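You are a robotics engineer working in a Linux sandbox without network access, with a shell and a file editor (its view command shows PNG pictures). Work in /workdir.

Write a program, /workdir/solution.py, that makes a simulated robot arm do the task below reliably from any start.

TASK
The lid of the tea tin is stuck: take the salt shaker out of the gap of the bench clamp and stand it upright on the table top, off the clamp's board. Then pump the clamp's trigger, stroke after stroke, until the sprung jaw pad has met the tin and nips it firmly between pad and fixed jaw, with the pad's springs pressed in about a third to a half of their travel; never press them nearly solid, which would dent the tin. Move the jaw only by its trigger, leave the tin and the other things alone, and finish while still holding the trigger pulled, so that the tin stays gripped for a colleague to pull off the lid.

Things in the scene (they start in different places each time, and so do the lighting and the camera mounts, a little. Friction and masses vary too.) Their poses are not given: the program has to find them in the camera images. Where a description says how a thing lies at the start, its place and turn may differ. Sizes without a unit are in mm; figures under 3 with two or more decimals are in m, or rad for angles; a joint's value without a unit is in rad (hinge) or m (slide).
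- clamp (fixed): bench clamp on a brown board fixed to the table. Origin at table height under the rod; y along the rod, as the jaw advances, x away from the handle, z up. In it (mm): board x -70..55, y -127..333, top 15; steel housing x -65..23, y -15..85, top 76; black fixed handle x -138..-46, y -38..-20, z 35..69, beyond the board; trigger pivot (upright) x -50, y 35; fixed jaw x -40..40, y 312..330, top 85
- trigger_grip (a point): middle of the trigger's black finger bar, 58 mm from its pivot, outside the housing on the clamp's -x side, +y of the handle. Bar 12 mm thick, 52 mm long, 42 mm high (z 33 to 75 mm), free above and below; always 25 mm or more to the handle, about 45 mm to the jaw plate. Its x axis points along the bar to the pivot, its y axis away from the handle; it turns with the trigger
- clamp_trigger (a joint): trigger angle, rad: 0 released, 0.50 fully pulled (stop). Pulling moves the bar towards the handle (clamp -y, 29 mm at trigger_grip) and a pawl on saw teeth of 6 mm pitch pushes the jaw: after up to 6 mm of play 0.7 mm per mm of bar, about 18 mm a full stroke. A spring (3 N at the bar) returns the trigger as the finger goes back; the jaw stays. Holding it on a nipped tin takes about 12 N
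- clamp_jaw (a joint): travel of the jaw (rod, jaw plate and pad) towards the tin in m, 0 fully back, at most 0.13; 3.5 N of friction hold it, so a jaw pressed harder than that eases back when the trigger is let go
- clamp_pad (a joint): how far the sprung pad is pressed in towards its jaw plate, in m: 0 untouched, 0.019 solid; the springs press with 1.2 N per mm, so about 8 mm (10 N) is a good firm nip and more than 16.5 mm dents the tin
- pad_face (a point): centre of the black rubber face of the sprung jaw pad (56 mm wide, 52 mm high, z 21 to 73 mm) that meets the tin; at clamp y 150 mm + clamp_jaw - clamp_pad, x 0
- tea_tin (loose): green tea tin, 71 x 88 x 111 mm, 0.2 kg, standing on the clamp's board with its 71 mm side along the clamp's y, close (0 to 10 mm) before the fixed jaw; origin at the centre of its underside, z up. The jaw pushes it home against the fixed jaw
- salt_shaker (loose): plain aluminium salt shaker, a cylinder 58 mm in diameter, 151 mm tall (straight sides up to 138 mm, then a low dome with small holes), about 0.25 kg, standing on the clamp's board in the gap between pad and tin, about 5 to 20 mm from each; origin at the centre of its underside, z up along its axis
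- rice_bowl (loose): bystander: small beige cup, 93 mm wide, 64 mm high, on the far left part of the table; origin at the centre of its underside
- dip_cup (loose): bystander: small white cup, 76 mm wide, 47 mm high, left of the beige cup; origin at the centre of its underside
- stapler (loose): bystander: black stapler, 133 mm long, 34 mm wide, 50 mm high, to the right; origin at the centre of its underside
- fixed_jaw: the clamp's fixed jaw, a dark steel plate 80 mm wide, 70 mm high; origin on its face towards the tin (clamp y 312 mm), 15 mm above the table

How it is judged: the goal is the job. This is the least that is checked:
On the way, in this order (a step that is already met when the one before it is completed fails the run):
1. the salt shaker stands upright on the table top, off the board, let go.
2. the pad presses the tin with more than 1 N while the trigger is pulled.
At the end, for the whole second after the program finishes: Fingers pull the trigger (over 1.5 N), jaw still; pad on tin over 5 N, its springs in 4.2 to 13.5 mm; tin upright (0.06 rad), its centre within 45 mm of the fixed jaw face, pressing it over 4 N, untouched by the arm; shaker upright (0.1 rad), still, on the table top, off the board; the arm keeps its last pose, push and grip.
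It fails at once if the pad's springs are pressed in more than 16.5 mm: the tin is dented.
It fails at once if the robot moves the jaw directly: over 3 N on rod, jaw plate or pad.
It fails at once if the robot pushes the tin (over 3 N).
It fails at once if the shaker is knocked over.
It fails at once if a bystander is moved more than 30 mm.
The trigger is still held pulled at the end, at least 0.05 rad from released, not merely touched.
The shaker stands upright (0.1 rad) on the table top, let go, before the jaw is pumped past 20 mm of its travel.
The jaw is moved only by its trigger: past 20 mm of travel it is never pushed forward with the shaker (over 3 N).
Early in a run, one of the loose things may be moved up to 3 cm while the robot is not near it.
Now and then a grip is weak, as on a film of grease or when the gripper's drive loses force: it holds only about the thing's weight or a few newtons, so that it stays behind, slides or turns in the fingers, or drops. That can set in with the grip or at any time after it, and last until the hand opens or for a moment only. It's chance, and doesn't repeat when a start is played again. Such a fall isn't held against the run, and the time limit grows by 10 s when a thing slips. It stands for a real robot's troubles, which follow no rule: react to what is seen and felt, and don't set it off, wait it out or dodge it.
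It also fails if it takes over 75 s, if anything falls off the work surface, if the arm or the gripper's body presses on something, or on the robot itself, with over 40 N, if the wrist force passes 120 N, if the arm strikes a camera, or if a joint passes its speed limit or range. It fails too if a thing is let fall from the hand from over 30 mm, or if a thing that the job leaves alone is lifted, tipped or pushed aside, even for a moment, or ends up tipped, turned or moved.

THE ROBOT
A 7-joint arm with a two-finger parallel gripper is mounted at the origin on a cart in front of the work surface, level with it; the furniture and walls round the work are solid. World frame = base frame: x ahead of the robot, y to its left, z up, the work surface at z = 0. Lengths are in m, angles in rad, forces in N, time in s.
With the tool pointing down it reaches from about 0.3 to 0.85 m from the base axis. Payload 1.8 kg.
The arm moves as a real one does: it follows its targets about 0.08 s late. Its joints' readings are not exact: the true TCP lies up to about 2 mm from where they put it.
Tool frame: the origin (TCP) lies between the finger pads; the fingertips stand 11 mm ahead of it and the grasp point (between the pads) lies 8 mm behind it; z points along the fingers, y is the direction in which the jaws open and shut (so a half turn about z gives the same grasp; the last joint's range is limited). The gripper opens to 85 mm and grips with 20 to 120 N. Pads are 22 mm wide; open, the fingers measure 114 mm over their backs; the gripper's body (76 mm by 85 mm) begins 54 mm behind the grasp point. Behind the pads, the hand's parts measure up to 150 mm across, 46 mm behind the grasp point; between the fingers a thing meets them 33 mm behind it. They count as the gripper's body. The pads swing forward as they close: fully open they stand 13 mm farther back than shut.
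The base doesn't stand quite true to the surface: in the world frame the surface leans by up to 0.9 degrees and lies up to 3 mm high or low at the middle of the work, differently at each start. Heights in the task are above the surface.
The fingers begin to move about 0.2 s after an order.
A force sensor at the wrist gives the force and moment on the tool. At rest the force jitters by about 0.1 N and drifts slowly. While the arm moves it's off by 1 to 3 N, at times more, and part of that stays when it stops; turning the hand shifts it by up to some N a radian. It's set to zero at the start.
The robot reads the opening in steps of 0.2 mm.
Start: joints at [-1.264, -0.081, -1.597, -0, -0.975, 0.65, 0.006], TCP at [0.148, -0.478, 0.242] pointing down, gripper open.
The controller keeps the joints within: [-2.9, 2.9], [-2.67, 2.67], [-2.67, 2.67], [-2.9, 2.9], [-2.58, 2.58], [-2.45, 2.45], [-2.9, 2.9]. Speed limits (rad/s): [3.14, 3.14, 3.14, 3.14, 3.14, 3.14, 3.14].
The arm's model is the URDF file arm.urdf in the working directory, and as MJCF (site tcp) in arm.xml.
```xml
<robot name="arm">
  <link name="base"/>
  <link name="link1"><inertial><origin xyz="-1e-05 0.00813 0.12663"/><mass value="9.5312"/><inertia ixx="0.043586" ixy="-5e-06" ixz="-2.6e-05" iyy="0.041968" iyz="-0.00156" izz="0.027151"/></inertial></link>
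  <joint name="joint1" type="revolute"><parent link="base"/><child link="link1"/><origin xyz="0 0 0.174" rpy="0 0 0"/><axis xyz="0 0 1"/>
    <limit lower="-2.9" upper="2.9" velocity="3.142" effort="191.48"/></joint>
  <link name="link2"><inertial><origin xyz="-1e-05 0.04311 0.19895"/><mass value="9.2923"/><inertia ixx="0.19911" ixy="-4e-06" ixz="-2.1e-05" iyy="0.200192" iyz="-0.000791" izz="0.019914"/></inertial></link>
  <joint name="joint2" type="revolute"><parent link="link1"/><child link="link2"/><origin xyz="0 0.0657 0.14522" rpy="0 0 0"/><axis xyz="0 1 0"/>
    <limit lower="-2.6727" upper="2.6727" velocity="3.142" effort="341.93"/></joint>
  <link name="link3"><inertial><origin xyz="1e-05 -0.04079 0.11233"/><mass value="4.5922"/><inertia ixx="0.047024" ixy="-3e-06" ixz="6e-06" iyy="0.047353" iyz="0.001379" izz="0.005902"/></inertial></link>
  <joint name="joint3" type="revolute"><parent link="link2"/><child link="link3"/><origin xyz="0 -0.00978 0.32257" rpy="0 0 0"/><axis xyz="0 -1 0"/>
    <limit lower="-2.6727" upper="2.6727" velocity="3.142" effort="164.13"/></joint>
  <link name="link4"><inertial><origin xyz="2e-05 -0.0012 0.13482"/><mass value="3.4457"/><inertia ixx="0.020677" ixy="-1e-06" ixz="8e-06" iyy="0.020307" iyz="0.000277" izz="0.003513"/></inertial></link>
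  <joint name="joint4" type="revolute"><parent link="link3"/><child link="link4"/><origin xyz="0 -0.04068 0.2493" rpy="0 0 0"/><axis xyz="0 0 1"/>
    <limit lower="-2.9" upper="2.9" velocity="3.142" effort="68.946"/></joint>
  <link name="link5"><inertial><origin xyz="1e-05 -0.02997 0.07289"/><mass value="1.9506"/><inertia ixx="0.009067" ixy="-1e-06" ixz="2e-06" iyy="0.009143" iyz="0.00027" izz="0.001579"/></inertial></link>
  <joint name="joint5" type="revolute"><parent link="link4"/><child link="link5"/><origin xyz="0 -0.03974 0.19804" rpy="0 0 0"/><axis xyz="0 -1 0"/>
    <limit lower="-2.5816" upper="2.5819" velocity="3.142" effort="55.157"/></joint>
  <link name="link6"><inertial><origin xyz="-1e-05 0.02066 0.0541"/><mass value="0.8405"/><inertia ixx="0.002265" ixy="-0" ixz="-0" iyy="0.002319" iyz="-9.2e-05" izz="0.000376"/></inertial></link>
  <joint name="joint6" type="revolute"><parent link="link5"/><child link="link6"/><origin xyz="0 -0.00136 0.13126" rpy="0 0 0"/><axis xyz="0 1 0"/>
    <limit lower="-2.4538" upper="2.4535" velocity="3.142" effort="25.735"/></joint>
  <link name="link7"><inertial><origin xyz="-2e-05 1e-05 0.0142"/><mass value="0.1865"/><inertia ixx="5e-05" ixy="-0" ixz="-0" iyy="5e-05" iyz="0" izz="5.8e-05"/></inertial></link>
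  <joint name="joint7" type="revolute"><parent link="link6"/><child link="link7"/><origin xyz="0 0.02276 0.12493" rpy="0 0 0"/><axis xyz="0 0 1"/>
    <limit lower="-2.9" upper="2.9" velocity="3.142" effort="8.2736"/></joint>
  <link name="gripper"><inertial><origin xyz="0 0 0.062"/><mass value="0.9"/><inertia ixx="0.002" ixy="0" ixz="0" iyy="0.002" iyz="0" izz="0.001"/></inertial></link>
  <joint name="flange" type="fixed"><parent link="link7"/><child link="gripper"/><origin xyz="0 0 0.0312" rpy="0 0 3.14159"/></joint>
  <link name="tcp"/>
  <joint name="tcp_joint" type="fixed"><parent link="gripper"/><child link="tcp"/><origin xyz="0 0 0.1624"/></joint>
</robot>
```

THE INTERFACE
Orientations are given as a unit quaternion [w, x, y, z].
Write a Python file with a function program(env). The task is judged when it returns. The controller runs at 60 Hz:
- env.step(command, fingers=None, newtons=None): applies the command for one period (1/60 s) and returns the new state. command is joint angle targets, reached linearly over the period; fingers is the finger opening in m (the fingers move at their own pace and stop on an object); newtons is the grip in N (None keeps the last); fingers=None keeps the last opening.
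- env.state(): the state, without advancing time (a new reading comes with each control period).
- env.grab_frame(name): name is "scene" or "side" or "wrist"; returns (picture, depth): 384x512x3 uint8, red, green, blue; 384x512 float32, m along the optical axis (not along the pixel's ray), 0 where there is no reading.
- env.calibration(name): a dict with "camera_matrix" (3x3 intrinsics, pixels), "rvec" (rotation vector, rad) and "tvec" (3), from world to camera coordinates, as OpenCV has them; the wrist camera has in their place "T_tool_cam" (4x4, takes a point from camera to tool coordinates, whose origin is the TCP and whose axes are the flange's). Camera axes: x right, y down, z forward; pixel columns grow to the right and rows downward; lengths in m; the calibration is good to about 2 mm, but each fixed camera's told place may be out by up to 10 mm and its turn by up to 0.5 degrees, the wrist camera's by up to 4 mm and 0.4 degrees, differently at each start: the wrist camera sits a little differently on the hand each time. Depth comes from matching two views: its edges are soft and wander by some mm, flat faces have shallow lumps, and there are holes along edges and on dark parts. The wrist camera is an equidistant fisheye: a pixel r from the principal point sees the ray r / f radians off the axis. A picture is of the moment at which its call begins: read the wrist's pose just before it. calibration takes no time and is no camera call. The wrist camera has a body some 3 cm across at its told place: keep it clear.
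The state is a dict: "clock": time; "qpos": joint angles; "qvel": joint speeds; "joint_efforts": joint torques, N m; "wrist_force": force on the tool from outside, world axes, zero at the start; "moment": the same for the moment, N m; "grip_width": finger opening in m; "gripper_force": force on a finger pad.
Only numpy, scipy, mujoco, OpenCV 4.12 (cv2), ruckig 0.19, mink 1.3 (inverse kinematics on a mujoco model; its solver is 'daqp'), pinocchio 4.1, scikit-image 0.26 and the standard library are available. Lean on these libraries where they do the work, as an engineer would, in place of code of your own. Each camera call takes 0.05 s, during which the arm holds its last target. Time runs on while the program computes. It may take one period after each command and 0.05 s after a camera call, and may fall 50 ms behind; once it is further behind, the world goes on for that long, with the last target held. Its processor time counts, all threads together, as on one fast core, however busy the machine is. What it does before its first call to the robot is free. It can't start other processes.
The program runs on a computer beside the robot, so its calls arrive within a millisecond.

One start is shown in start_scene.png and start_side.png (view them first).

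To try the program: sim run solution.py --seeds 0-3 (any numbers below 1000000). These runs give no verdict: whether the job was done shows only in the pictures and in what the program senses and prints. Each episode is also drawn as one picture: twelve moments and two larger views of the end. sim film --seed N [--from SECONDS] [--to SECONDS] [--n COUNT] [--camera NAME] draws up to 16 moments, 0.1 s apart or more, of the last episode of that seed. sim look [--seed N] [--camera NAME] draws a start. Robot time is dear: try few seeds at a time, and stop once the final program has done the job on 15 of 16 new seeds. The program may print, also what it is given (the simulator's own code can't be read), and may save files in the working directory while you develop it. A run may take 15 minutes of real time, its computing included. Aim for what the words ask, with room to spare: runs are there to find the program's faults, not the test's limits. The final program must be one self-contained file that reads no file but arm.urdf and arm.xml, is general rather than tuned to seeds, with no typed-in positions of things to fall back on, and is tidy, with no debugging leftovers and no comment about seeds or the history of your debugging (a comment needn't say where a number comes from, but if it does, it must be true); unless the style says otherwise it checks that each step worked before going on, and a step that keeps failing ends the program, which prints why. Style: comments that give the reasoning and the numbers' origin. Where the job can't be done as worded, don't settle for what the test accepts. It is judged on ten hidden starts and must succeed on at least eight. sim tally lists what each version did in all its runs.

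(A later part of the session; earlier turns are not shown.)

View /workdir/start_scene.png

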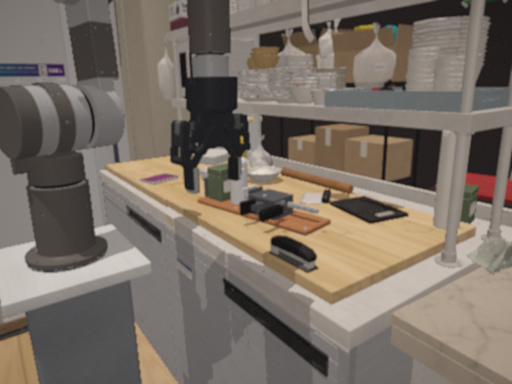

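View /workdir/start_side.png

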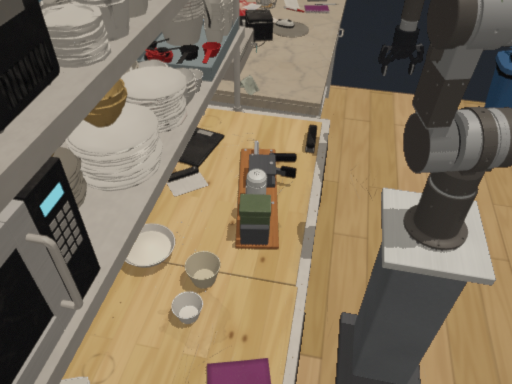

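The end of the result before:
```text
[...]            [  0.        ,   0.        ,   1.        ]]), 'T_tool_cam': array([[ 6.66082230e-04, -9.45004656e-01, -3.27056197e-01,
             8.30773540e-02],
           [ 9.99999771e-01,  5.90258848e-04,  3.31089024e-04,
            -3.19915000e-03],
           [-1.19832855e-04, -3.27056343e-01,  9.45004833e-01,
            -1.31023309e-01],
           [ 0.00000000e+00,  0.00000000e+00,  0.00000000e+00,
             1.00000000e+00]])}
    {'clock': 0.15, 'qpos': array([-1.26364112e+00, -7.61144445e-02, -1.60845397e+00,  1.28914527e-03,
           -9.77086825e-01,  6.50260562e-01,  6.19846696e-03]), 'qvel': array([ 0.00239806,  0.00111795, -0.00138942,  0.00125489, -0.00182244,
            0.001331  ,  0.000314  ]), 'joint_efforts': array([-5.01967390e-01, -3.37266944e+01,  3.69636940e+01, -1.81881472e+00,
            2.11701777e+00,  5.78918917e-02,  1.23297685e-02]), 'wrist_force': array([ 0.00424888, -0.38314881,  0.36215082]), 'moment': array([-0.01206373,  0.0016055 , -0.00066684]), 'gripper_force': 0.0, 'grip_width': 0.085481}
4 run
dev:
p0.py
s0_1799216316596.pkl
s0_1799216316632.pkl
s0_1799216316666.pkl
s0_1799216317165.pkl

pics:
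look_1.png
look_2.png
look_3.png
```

```bash
cd /workdir; cat > dev/v0.py <<'E'
import numpy as np, pickle, glob, cv2
def cloud(fr,cal):
    im,d=fr; K=cal['camera_matrix']; v,u=np.mgrid[:384,:512]
    P=np.stack([(u-K[0,2])/K[0,0]*d,(v-K[1,2])/K[1,1]*d,d],-1)
    R=cv2.Rodrigues(cal['rvec'])[0]
    print('cam',-R.T@cal['tvec'])
    return ((P-cal['tvec'])@R)[d>0],im[d>0]
outs=[]
for f in sorted(glob.glob('dev/s0_*'))[:2]:
    D=pickle.load(open(f,'rb'))
    P,C=[np.concatenate(x) for x in zip(*[cloud(*D[n]) for n in('scene','side')])]
    o=np.argsort(P[:,2]);P=P[o];C=C[o]
    def view(P,C,a,b,lo,hi,s=400):
        W=int((hi[0]-lo[0])*s);H=int((hi[1]-lo[1])*s)
        I=np.zeros((H,W,3),np.uint8);I[:]=(0,0,90)
        u=((P[:,a]-lo[0])*s).astype(int);v=H-1-((P[:,b]-lo[1])*s).astype(int)
        k=(u>=0)&(u<W)&(v>=0)&(v<H);I[v[k],u[k]]=C[k]
        for x in np.arange(np.ceil(lo[0]*5)/5,hi[0],.2):
            cv2.line(I,(int((x-lo[0])*s),0),(int((x-lo[0])*s),H),(0,120,0));cv2.putText(I,'%.1f'%x,(int((x-lo[0])*s),12),0,.4,(255,255,0))
        for y in np.arange(np.ceil(lo[1]*5)/5,hi[1],.2):
            vv=H-1-int((y-lo[1])*s);cv2.line(I,(0,vv),(W,vv),(0,120,0));cv2.putText(I,'%.1f'%y,(0,vv),0,.4,(255,255,0))
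        return I
    k=(P[:,2]<.2)&(P[:,2]>-.1);k2=(abs(P[:,1])<.5)
    outs.append(np.hstack([view(P[k],C[k],0,1,(-.1,-.8),(1.2,.8)),view(P,C,0,1,(-.1,-.8),(1.2,.8)),view(P[k2],C[k2],0,2,(-.1,-.3),(1.2,1.3))]))
cv2.imwrite('dev/a.png',np.vstack(outs)[...,::-1])
cv2.imwrite('dev/b.png',D['wrist'][0][0][...,::-1])
E
python dev/v0.py
```

View /workdir/dev/a.png

View /workdir/dev/b.png

```text
cam [-0.11494381 -1.00359972  0.36720275]
cam [0.35981854 0.99619467 0.97101618]
cam [-0.08540157 -0.98277082  0.38321591]
cam [0.36820024 1.00963705 0.96769775]
```

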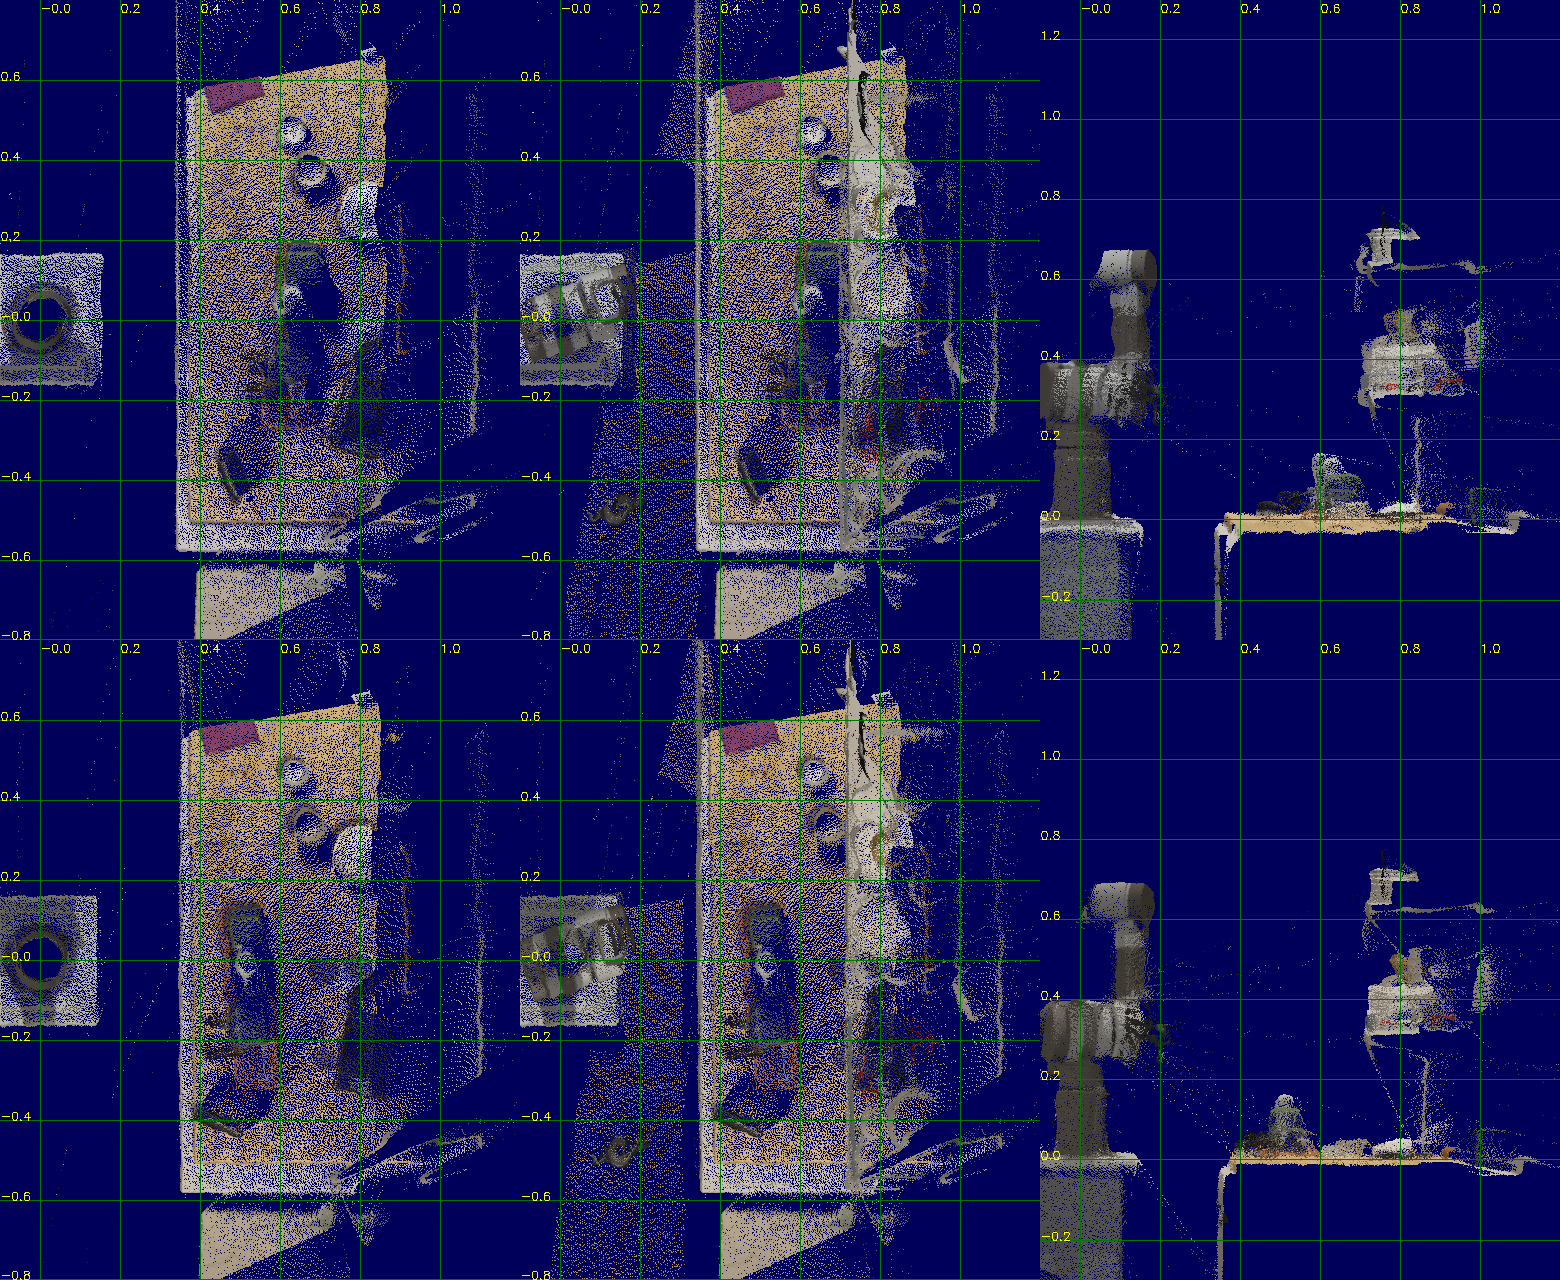

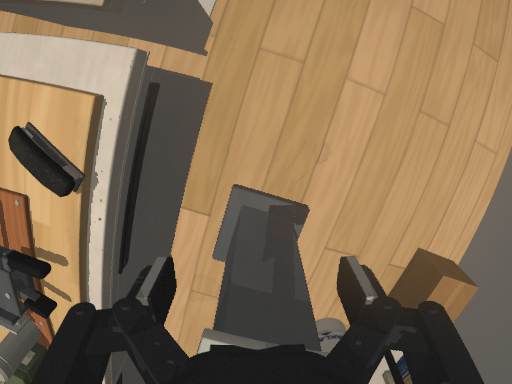

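```bash
cd /workdir; for s in $(seq 4 23); do sim look --seed $s --camera side; done | tail -2; python - <<'E'
import cv2,glob,numpy as np
fs=[glob.glob('pics/look_%d[._]*png'%s)[0] for s in range(4,24)]
I=[cv2.resize(cv2.imread(f)[90:340,150:350],None,fx=1.5,fy=1.5) for f in fs]
cv2.imwrite('dev/a.png',np.vstack([np.hstack(I[i:i+5]) for i in range(0,20,5)]))
E
```

View /workdir/dev/a.png

```text
picture: /workdir/pics/look_22.png
picture: /workdir/pics/look_23.png
```

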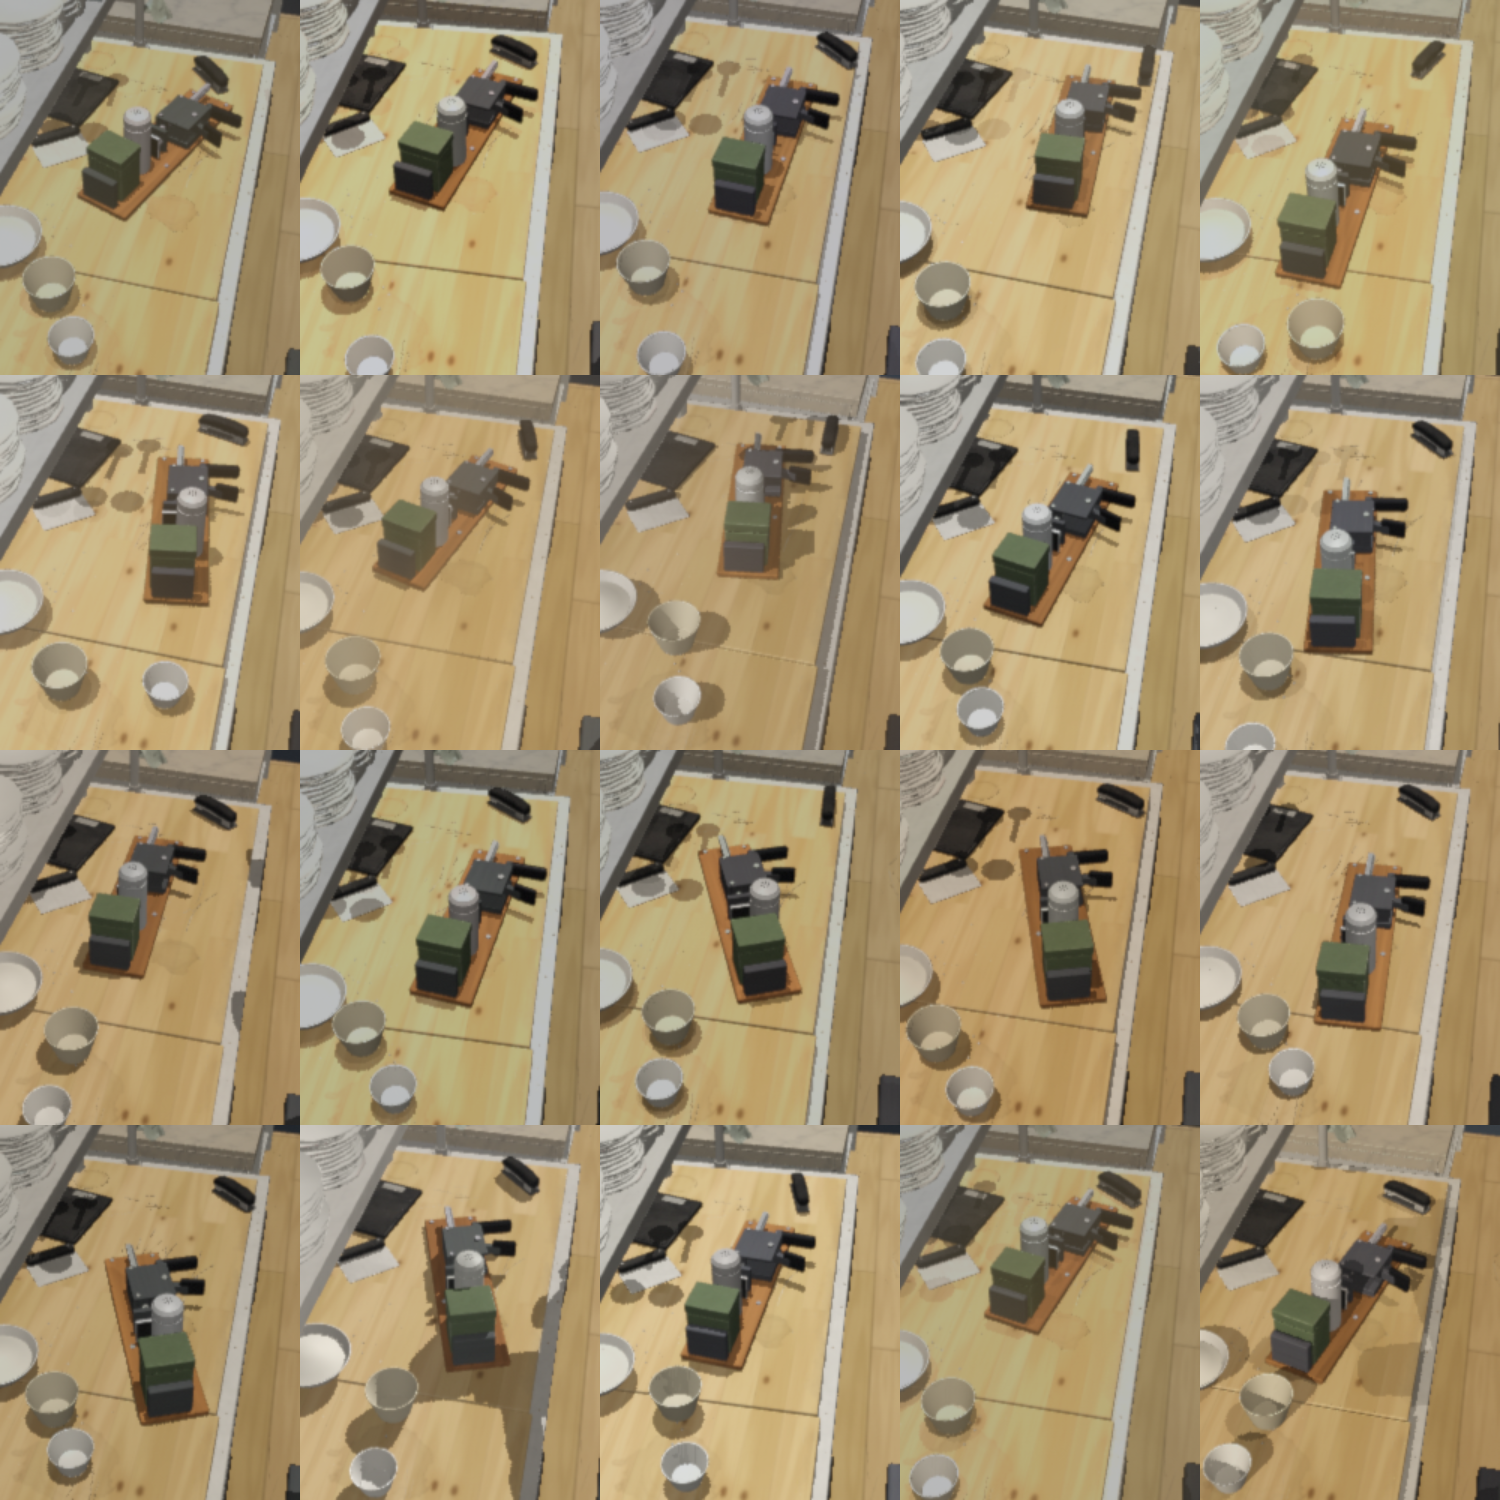

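```bash
cd /workdir; cat > dev/base.py <<'E'
import cv2, mink, mujoco, numpy as np, pickle, time
from ruckig import InputParameter, Ruckig, Trajectory
from scipy.spatial.transform import Rotation
DT=1/60
def pose(p,R):
    T=np.eye(4);T[:3,:3]=R;T[:3,3]=p;return T
def down(yaw,lean=0.,roll=0.):
    return Rotation.from_euler('ZYX',[yaw,lean,np.pi+roll]).as_matrix()
class Arm:
    def __init__(s,env):
        s.env=env;s.model=mujoco.MjModel.from_xml_path('arm.xml');s.data=mujoco.MjData(s.model)
        s.cfg=mink.Configuration(s.model)
        s.task=mink.FrameTask('tcp','site',1.,.3,lm_damping=1e-3);s.post=mink.PostureTask(s.model,[0,0,0,1e-3,2e-3,2e-3,0])
        s.st=env.state();s.q=s.st['qpos'].copy();s.post.set_target(s.q);s.T=s.fk(s.q);s.log=[]
    def fk(s,q):
        s.data.qpos[:]=q;mujoco.mj_kinematics(s.model,s.data);return pose(s.data.site_xpos[0],s.data.site_xmat[0].reshape(3,3))
    def ik(s,T,q,n=3):
        s.cfg.update(q);s.task.set_target(mink.SE3.from_matrix(T))
        for _ in range(n): s.cfg.integrate_inplace(mink.solve_ik(s.cfg,[s.task,s.post],1.,'daqp',1e-5),1.)
        return s.cfg.q.copy()
    def step(s,**k):
        s.st=s.env.step(s.q,**k);s.log.append(np.r_[s.st['clock'],s.fk(s.st['qpos'])[:3,3],s.st['wrist_force'],s.T[:3,3],s.st['grip_width'],s.st['gripper_force'],s.st['moment']])
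    def wait(s,t,**k):
        for _ in range(int(t/DT)): s.step(**k)
    def move(s,p,R=None,v=.3,a=1.):
        T0=s.T;R=T0[:3,:3] if R is None else R;d=np.array(p)-T0[:3,3];r=Rotation.from_matrix(R@T0[:3,:3].T).as_rotvec()
        L=max(np.linalg.norm(d),np.linalg.norm(r)*.2,1e-6)
        i=InputParameter(1);i.target_position=[L];i.max_velocity=[v];i.max_acceleration=[a];i.max_jerk=[a*8];tr=Trajectory(1);Ruckig(1).calculate(i,tr)
        for t in np.arange(DT,tr.duration+DT,DT):
            u=tr.at_time(min(t,tr.duration))[0][0]/L
            s.T=pose(T0[:3,3]+u*d,Rotation.from_rotvec(u*r).as_matrix()@T0[:3,:3]);s.q=s.ik(s.T,s.q);s.step()
    def shot(s):
        T=s.fk(s.env.state()['qpos']);return (s.env.grab_frame('wrist'),s.env.calibration('wrist'),T)
E
cat dev/base.py > dev/p1.py; cat >> dev/p1.py <<'E'
def program(env):
    a=Arm(env);D={n:(env.grab_frame(n),env.calibration(n)) for n in('scene','side')};W=[]
    for p,R in [((.5,-.08,.28),down(-np.pi/2)),((.5,.0,.22),down(-np.pi/2)),((.48,-.1,.22),down(0)),((.5,0,.36),down(0,-.5))]:
        a.move(p,R);a.wait(.3);W.append(a.shot());print(a.q.round(2),a.st['clock'],W[-1][2][:3,3]-p,a.st['wrist_force'])
        if len(W)==2: D['side2']=(env.grab_frame('side'),env.calibration('side'));D['scene2']=(env.grab_frame('scene'),env.calibration('scene'))
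    D['W']=W;D['log']=np.array(a.log)
    pickle.dump(D,open('/workdir/dev/s1.pkl','wb'))
E
sim run dev/p1.py --seeds 1; python - <<'E'
import pickle,cv2,numpy as np
D=pickle.load(open('dev/s1.pkl','rb'))
r=[np.hstack([w[0][0][...,::-1],cv2.applyColorMap(np.clip(w[0][1]*500,0,255).astype(np.uint8),cv2.COLORMAP_TURBO)]) for w in D['W']]
r.append(np.hstack([D[k][0][0][...,::-1] for k in('side2','scene2')]))
cv2.imwrite('dev/a.png',np.vstack(r))
E
```

View /workdir/dev/a.png

```text
seed 1: ran (8.38 s)
  peaks (forces smoothed over 0.04 s; joint_speed as a share of its limit): {'wrist_N': 1.85, 'joint_speed': 0.54}
  printed:
    [-0.15 -0.06 -1.5  -0.   -1.01  0.69  1.42] 2.6 [-0.00012137  0.00043993  0.00023555] [-0.44894953  0.02986166 -0.27223135]
    [ 0.01 -0.07 -1.64  0.   -0.96  0.62  1.58] 3.7333 [0.00010622 0.00036821 0.00010556] [-0.2905413   0.12392664 -0.04927422]
    [-0.2  -0.11 -1.67  0.   -0.96  0.63 -0.2 ] 5.6667 [0.00070393 0.00028384 0.00022514] [0.47216989 1.98629023 0.10720151]
    [ 0.01 -0.64 -1.91 -0.01 -0.85  0.51  0.01] 7.0333 [-0.00084274 -0.00067682 -0.00015532] [0.04991361 1.95454535 0.38561462]
seed 1 drawn, picture: /workdir/pics/film_5_1.png
1 run
```

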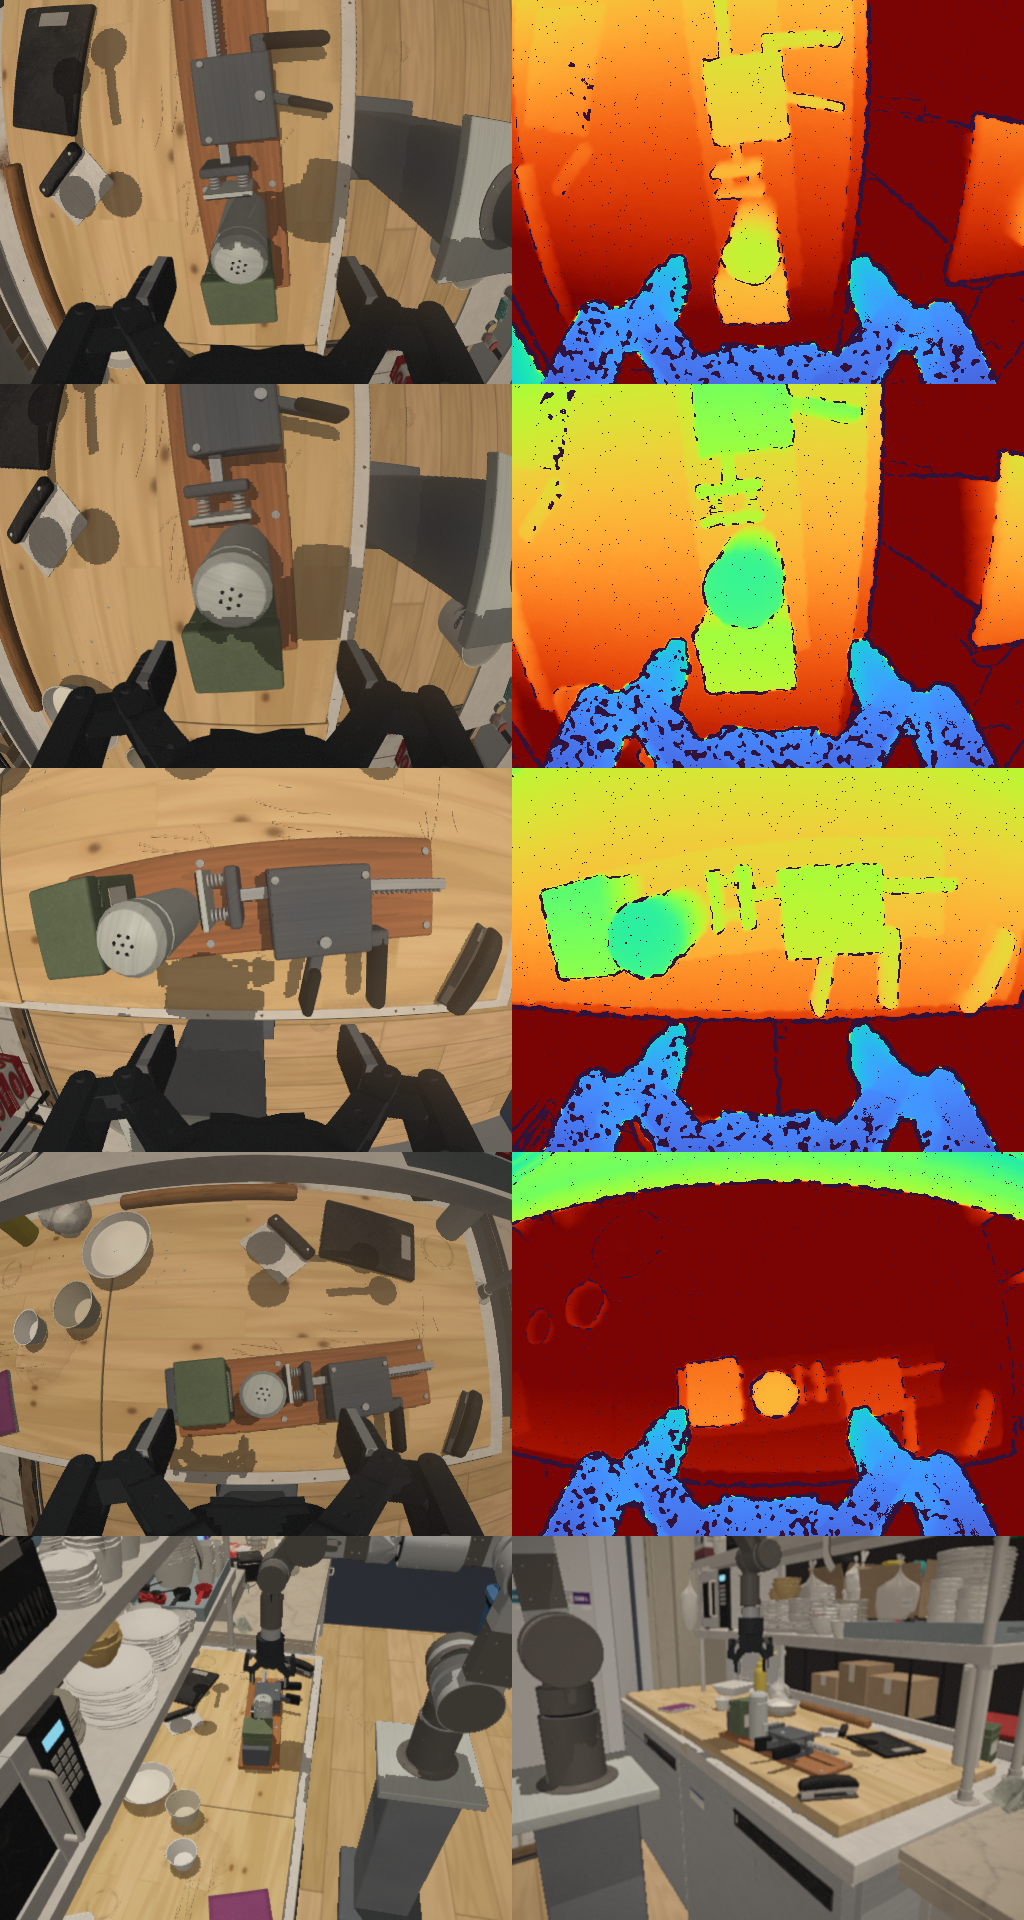

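```bash
cd /workdir; cat > dev/u.py <<'E'
import pickle,cv2,numpy as np
def wcloud(w):
    (im,d),cal,T=w;K=cal['camera_matrix'];v,u=np.mgrid[:384,:512];x=(u-K[0,2])/K[0,0];y=(v-K[1,2])/K[1,1];r=np.hypot(x,y);s=np.tan(r)/r
    P=np.stack([x*s*d,y*s*d,d],-1);M=T@cal['T_tool_cam'];return (P@M[:3,:3].T+M[:3,3])[d>0],im[d>0]
def proj(w,P):
    (im,d),cal,T=w;K=cal['camera_matrix'];M=T@cal['T_tool_cam'];Q=(P-M[:3,3])@M[:3,:3];r=np.hypot(Q[...,0],Q[...,1]);s=np.arctan2(r,Q[...,2])/r*K[0,0]
    return (Q[...,0]*s+K[0,2]).astype('f4'),(Q[...,1]*s+K[1,2]).astype('f4')
E
python - <<'E'
import sys;sys.path.insert(0,'dev')
from u import *
D=pickle.load(open('dev/s1.pkl','rb'));out=[]
for w in D['W']:
    P,C=wcloud(w);k=(abs(P[:,2])<.012)&(P[:,0]>.38)&(P[:,0]<.8)&(abs(P[:,1])<.4)
    A=np.c_[P[:,:2]-[.55,0],np.ones(len(P))];k0=k
    for t in(.006,.004,.003):
        c=np.linalg.lstsq(A[k],P[k,2],rcond=None)[0];h=P[:,2]-A@c;k=k0&(abs(h)<t)
    print('plane',c,h[k].std())
    k=(abs(h-.076)<.004)&(abs(P[:,0]-.525)<.053)&(abs(P[:,1]+.16)<.07);rc=cv2.minAreaRect((P[k,:2]*1000).astype('f4'));print(rc,np.median(h[k]))
    k=(P[:,0]>.66)&(P[:,2]>.25)&(abs(P[:,1])<.3)
    if k.any():print('shelf',np.percentile(P[k,0],[.1,1,5,20]),np.percentile(P[k,2],[1,5,50,99]))
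    yaw=np.radians(7.5);R=np.array([[np.cos(yaw),-np.sin(yaw)],[np.sin(yaw),np.cos(yaw)]]);o=np.array([.543,-.192])
    X,Y=np.mgrid[.07:-.15:-.0005,.34:-.14:-.0005];xy=np.stack([X,Y],-1)@R.T+o
    z=.073+(xy-[.55,0])@c[:2]+c[2];u,v=proj(w,np.dstack([xy,z]))
    H=np.zeros((384,512),'f4');H[w[0][1]>0]=h
    out.append(np.hstack([cv2.remap(w[0][0],u,v,1)[...,::-1],cv2.applyColorMap(np.clip((cv2.remap(H,u,v,0)-.04)*5000,0,255).astype('u1'),cv2.COLORMAP_TURBO)]))
cv2.imwrite('dev/a.png',np.vstack(out))
E
```

View /workdir/dev/a.png

View /workdir/pics/film_5_1.png

```text
plane [-1.15642166e-02 -1.45481360e-03  9.53594973e-05] 0.0009906442150084912
((526.1649169921875, -160.03146362304688), (87.11087036132812, 99.5837631225586), 7.998658657073975) 0.07611996649622405
shelf [0.67012729 0.70453581 0.71684089 0.71801953] [0.26040064 0.27920586 0.29646409 0.31766321]
plane [-0.01098219 -0.00168934  0.0002638 ] 0.0009132053795926693
((526.0693359375, -146.30996704101562), (86.54590606689453, 71.76322937011719), 6.520232677459717) 0.0761266646969766
plane [-0.01685886 -0.00251862 -0.00028259] 0.00090575243352866
((520.2267456054688, -160.81979370117188), (88.07928466796875, 100.68936920166016), 6.533924102783203) 0.07603975490802375
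plane [-0.0153318  -0.00411728 -0.00155642] 0.001067416614687333
((521.3216552734375, -161.31134033203125), (83.88046264648438, 103.8360824584961), 6.989455223083496) 0.07606798470996828
shelf [0.71092462 0.71177131 0.71260181 0.71369233] [0.27382353 0.28693989 0.31602991 0.36152449]
```

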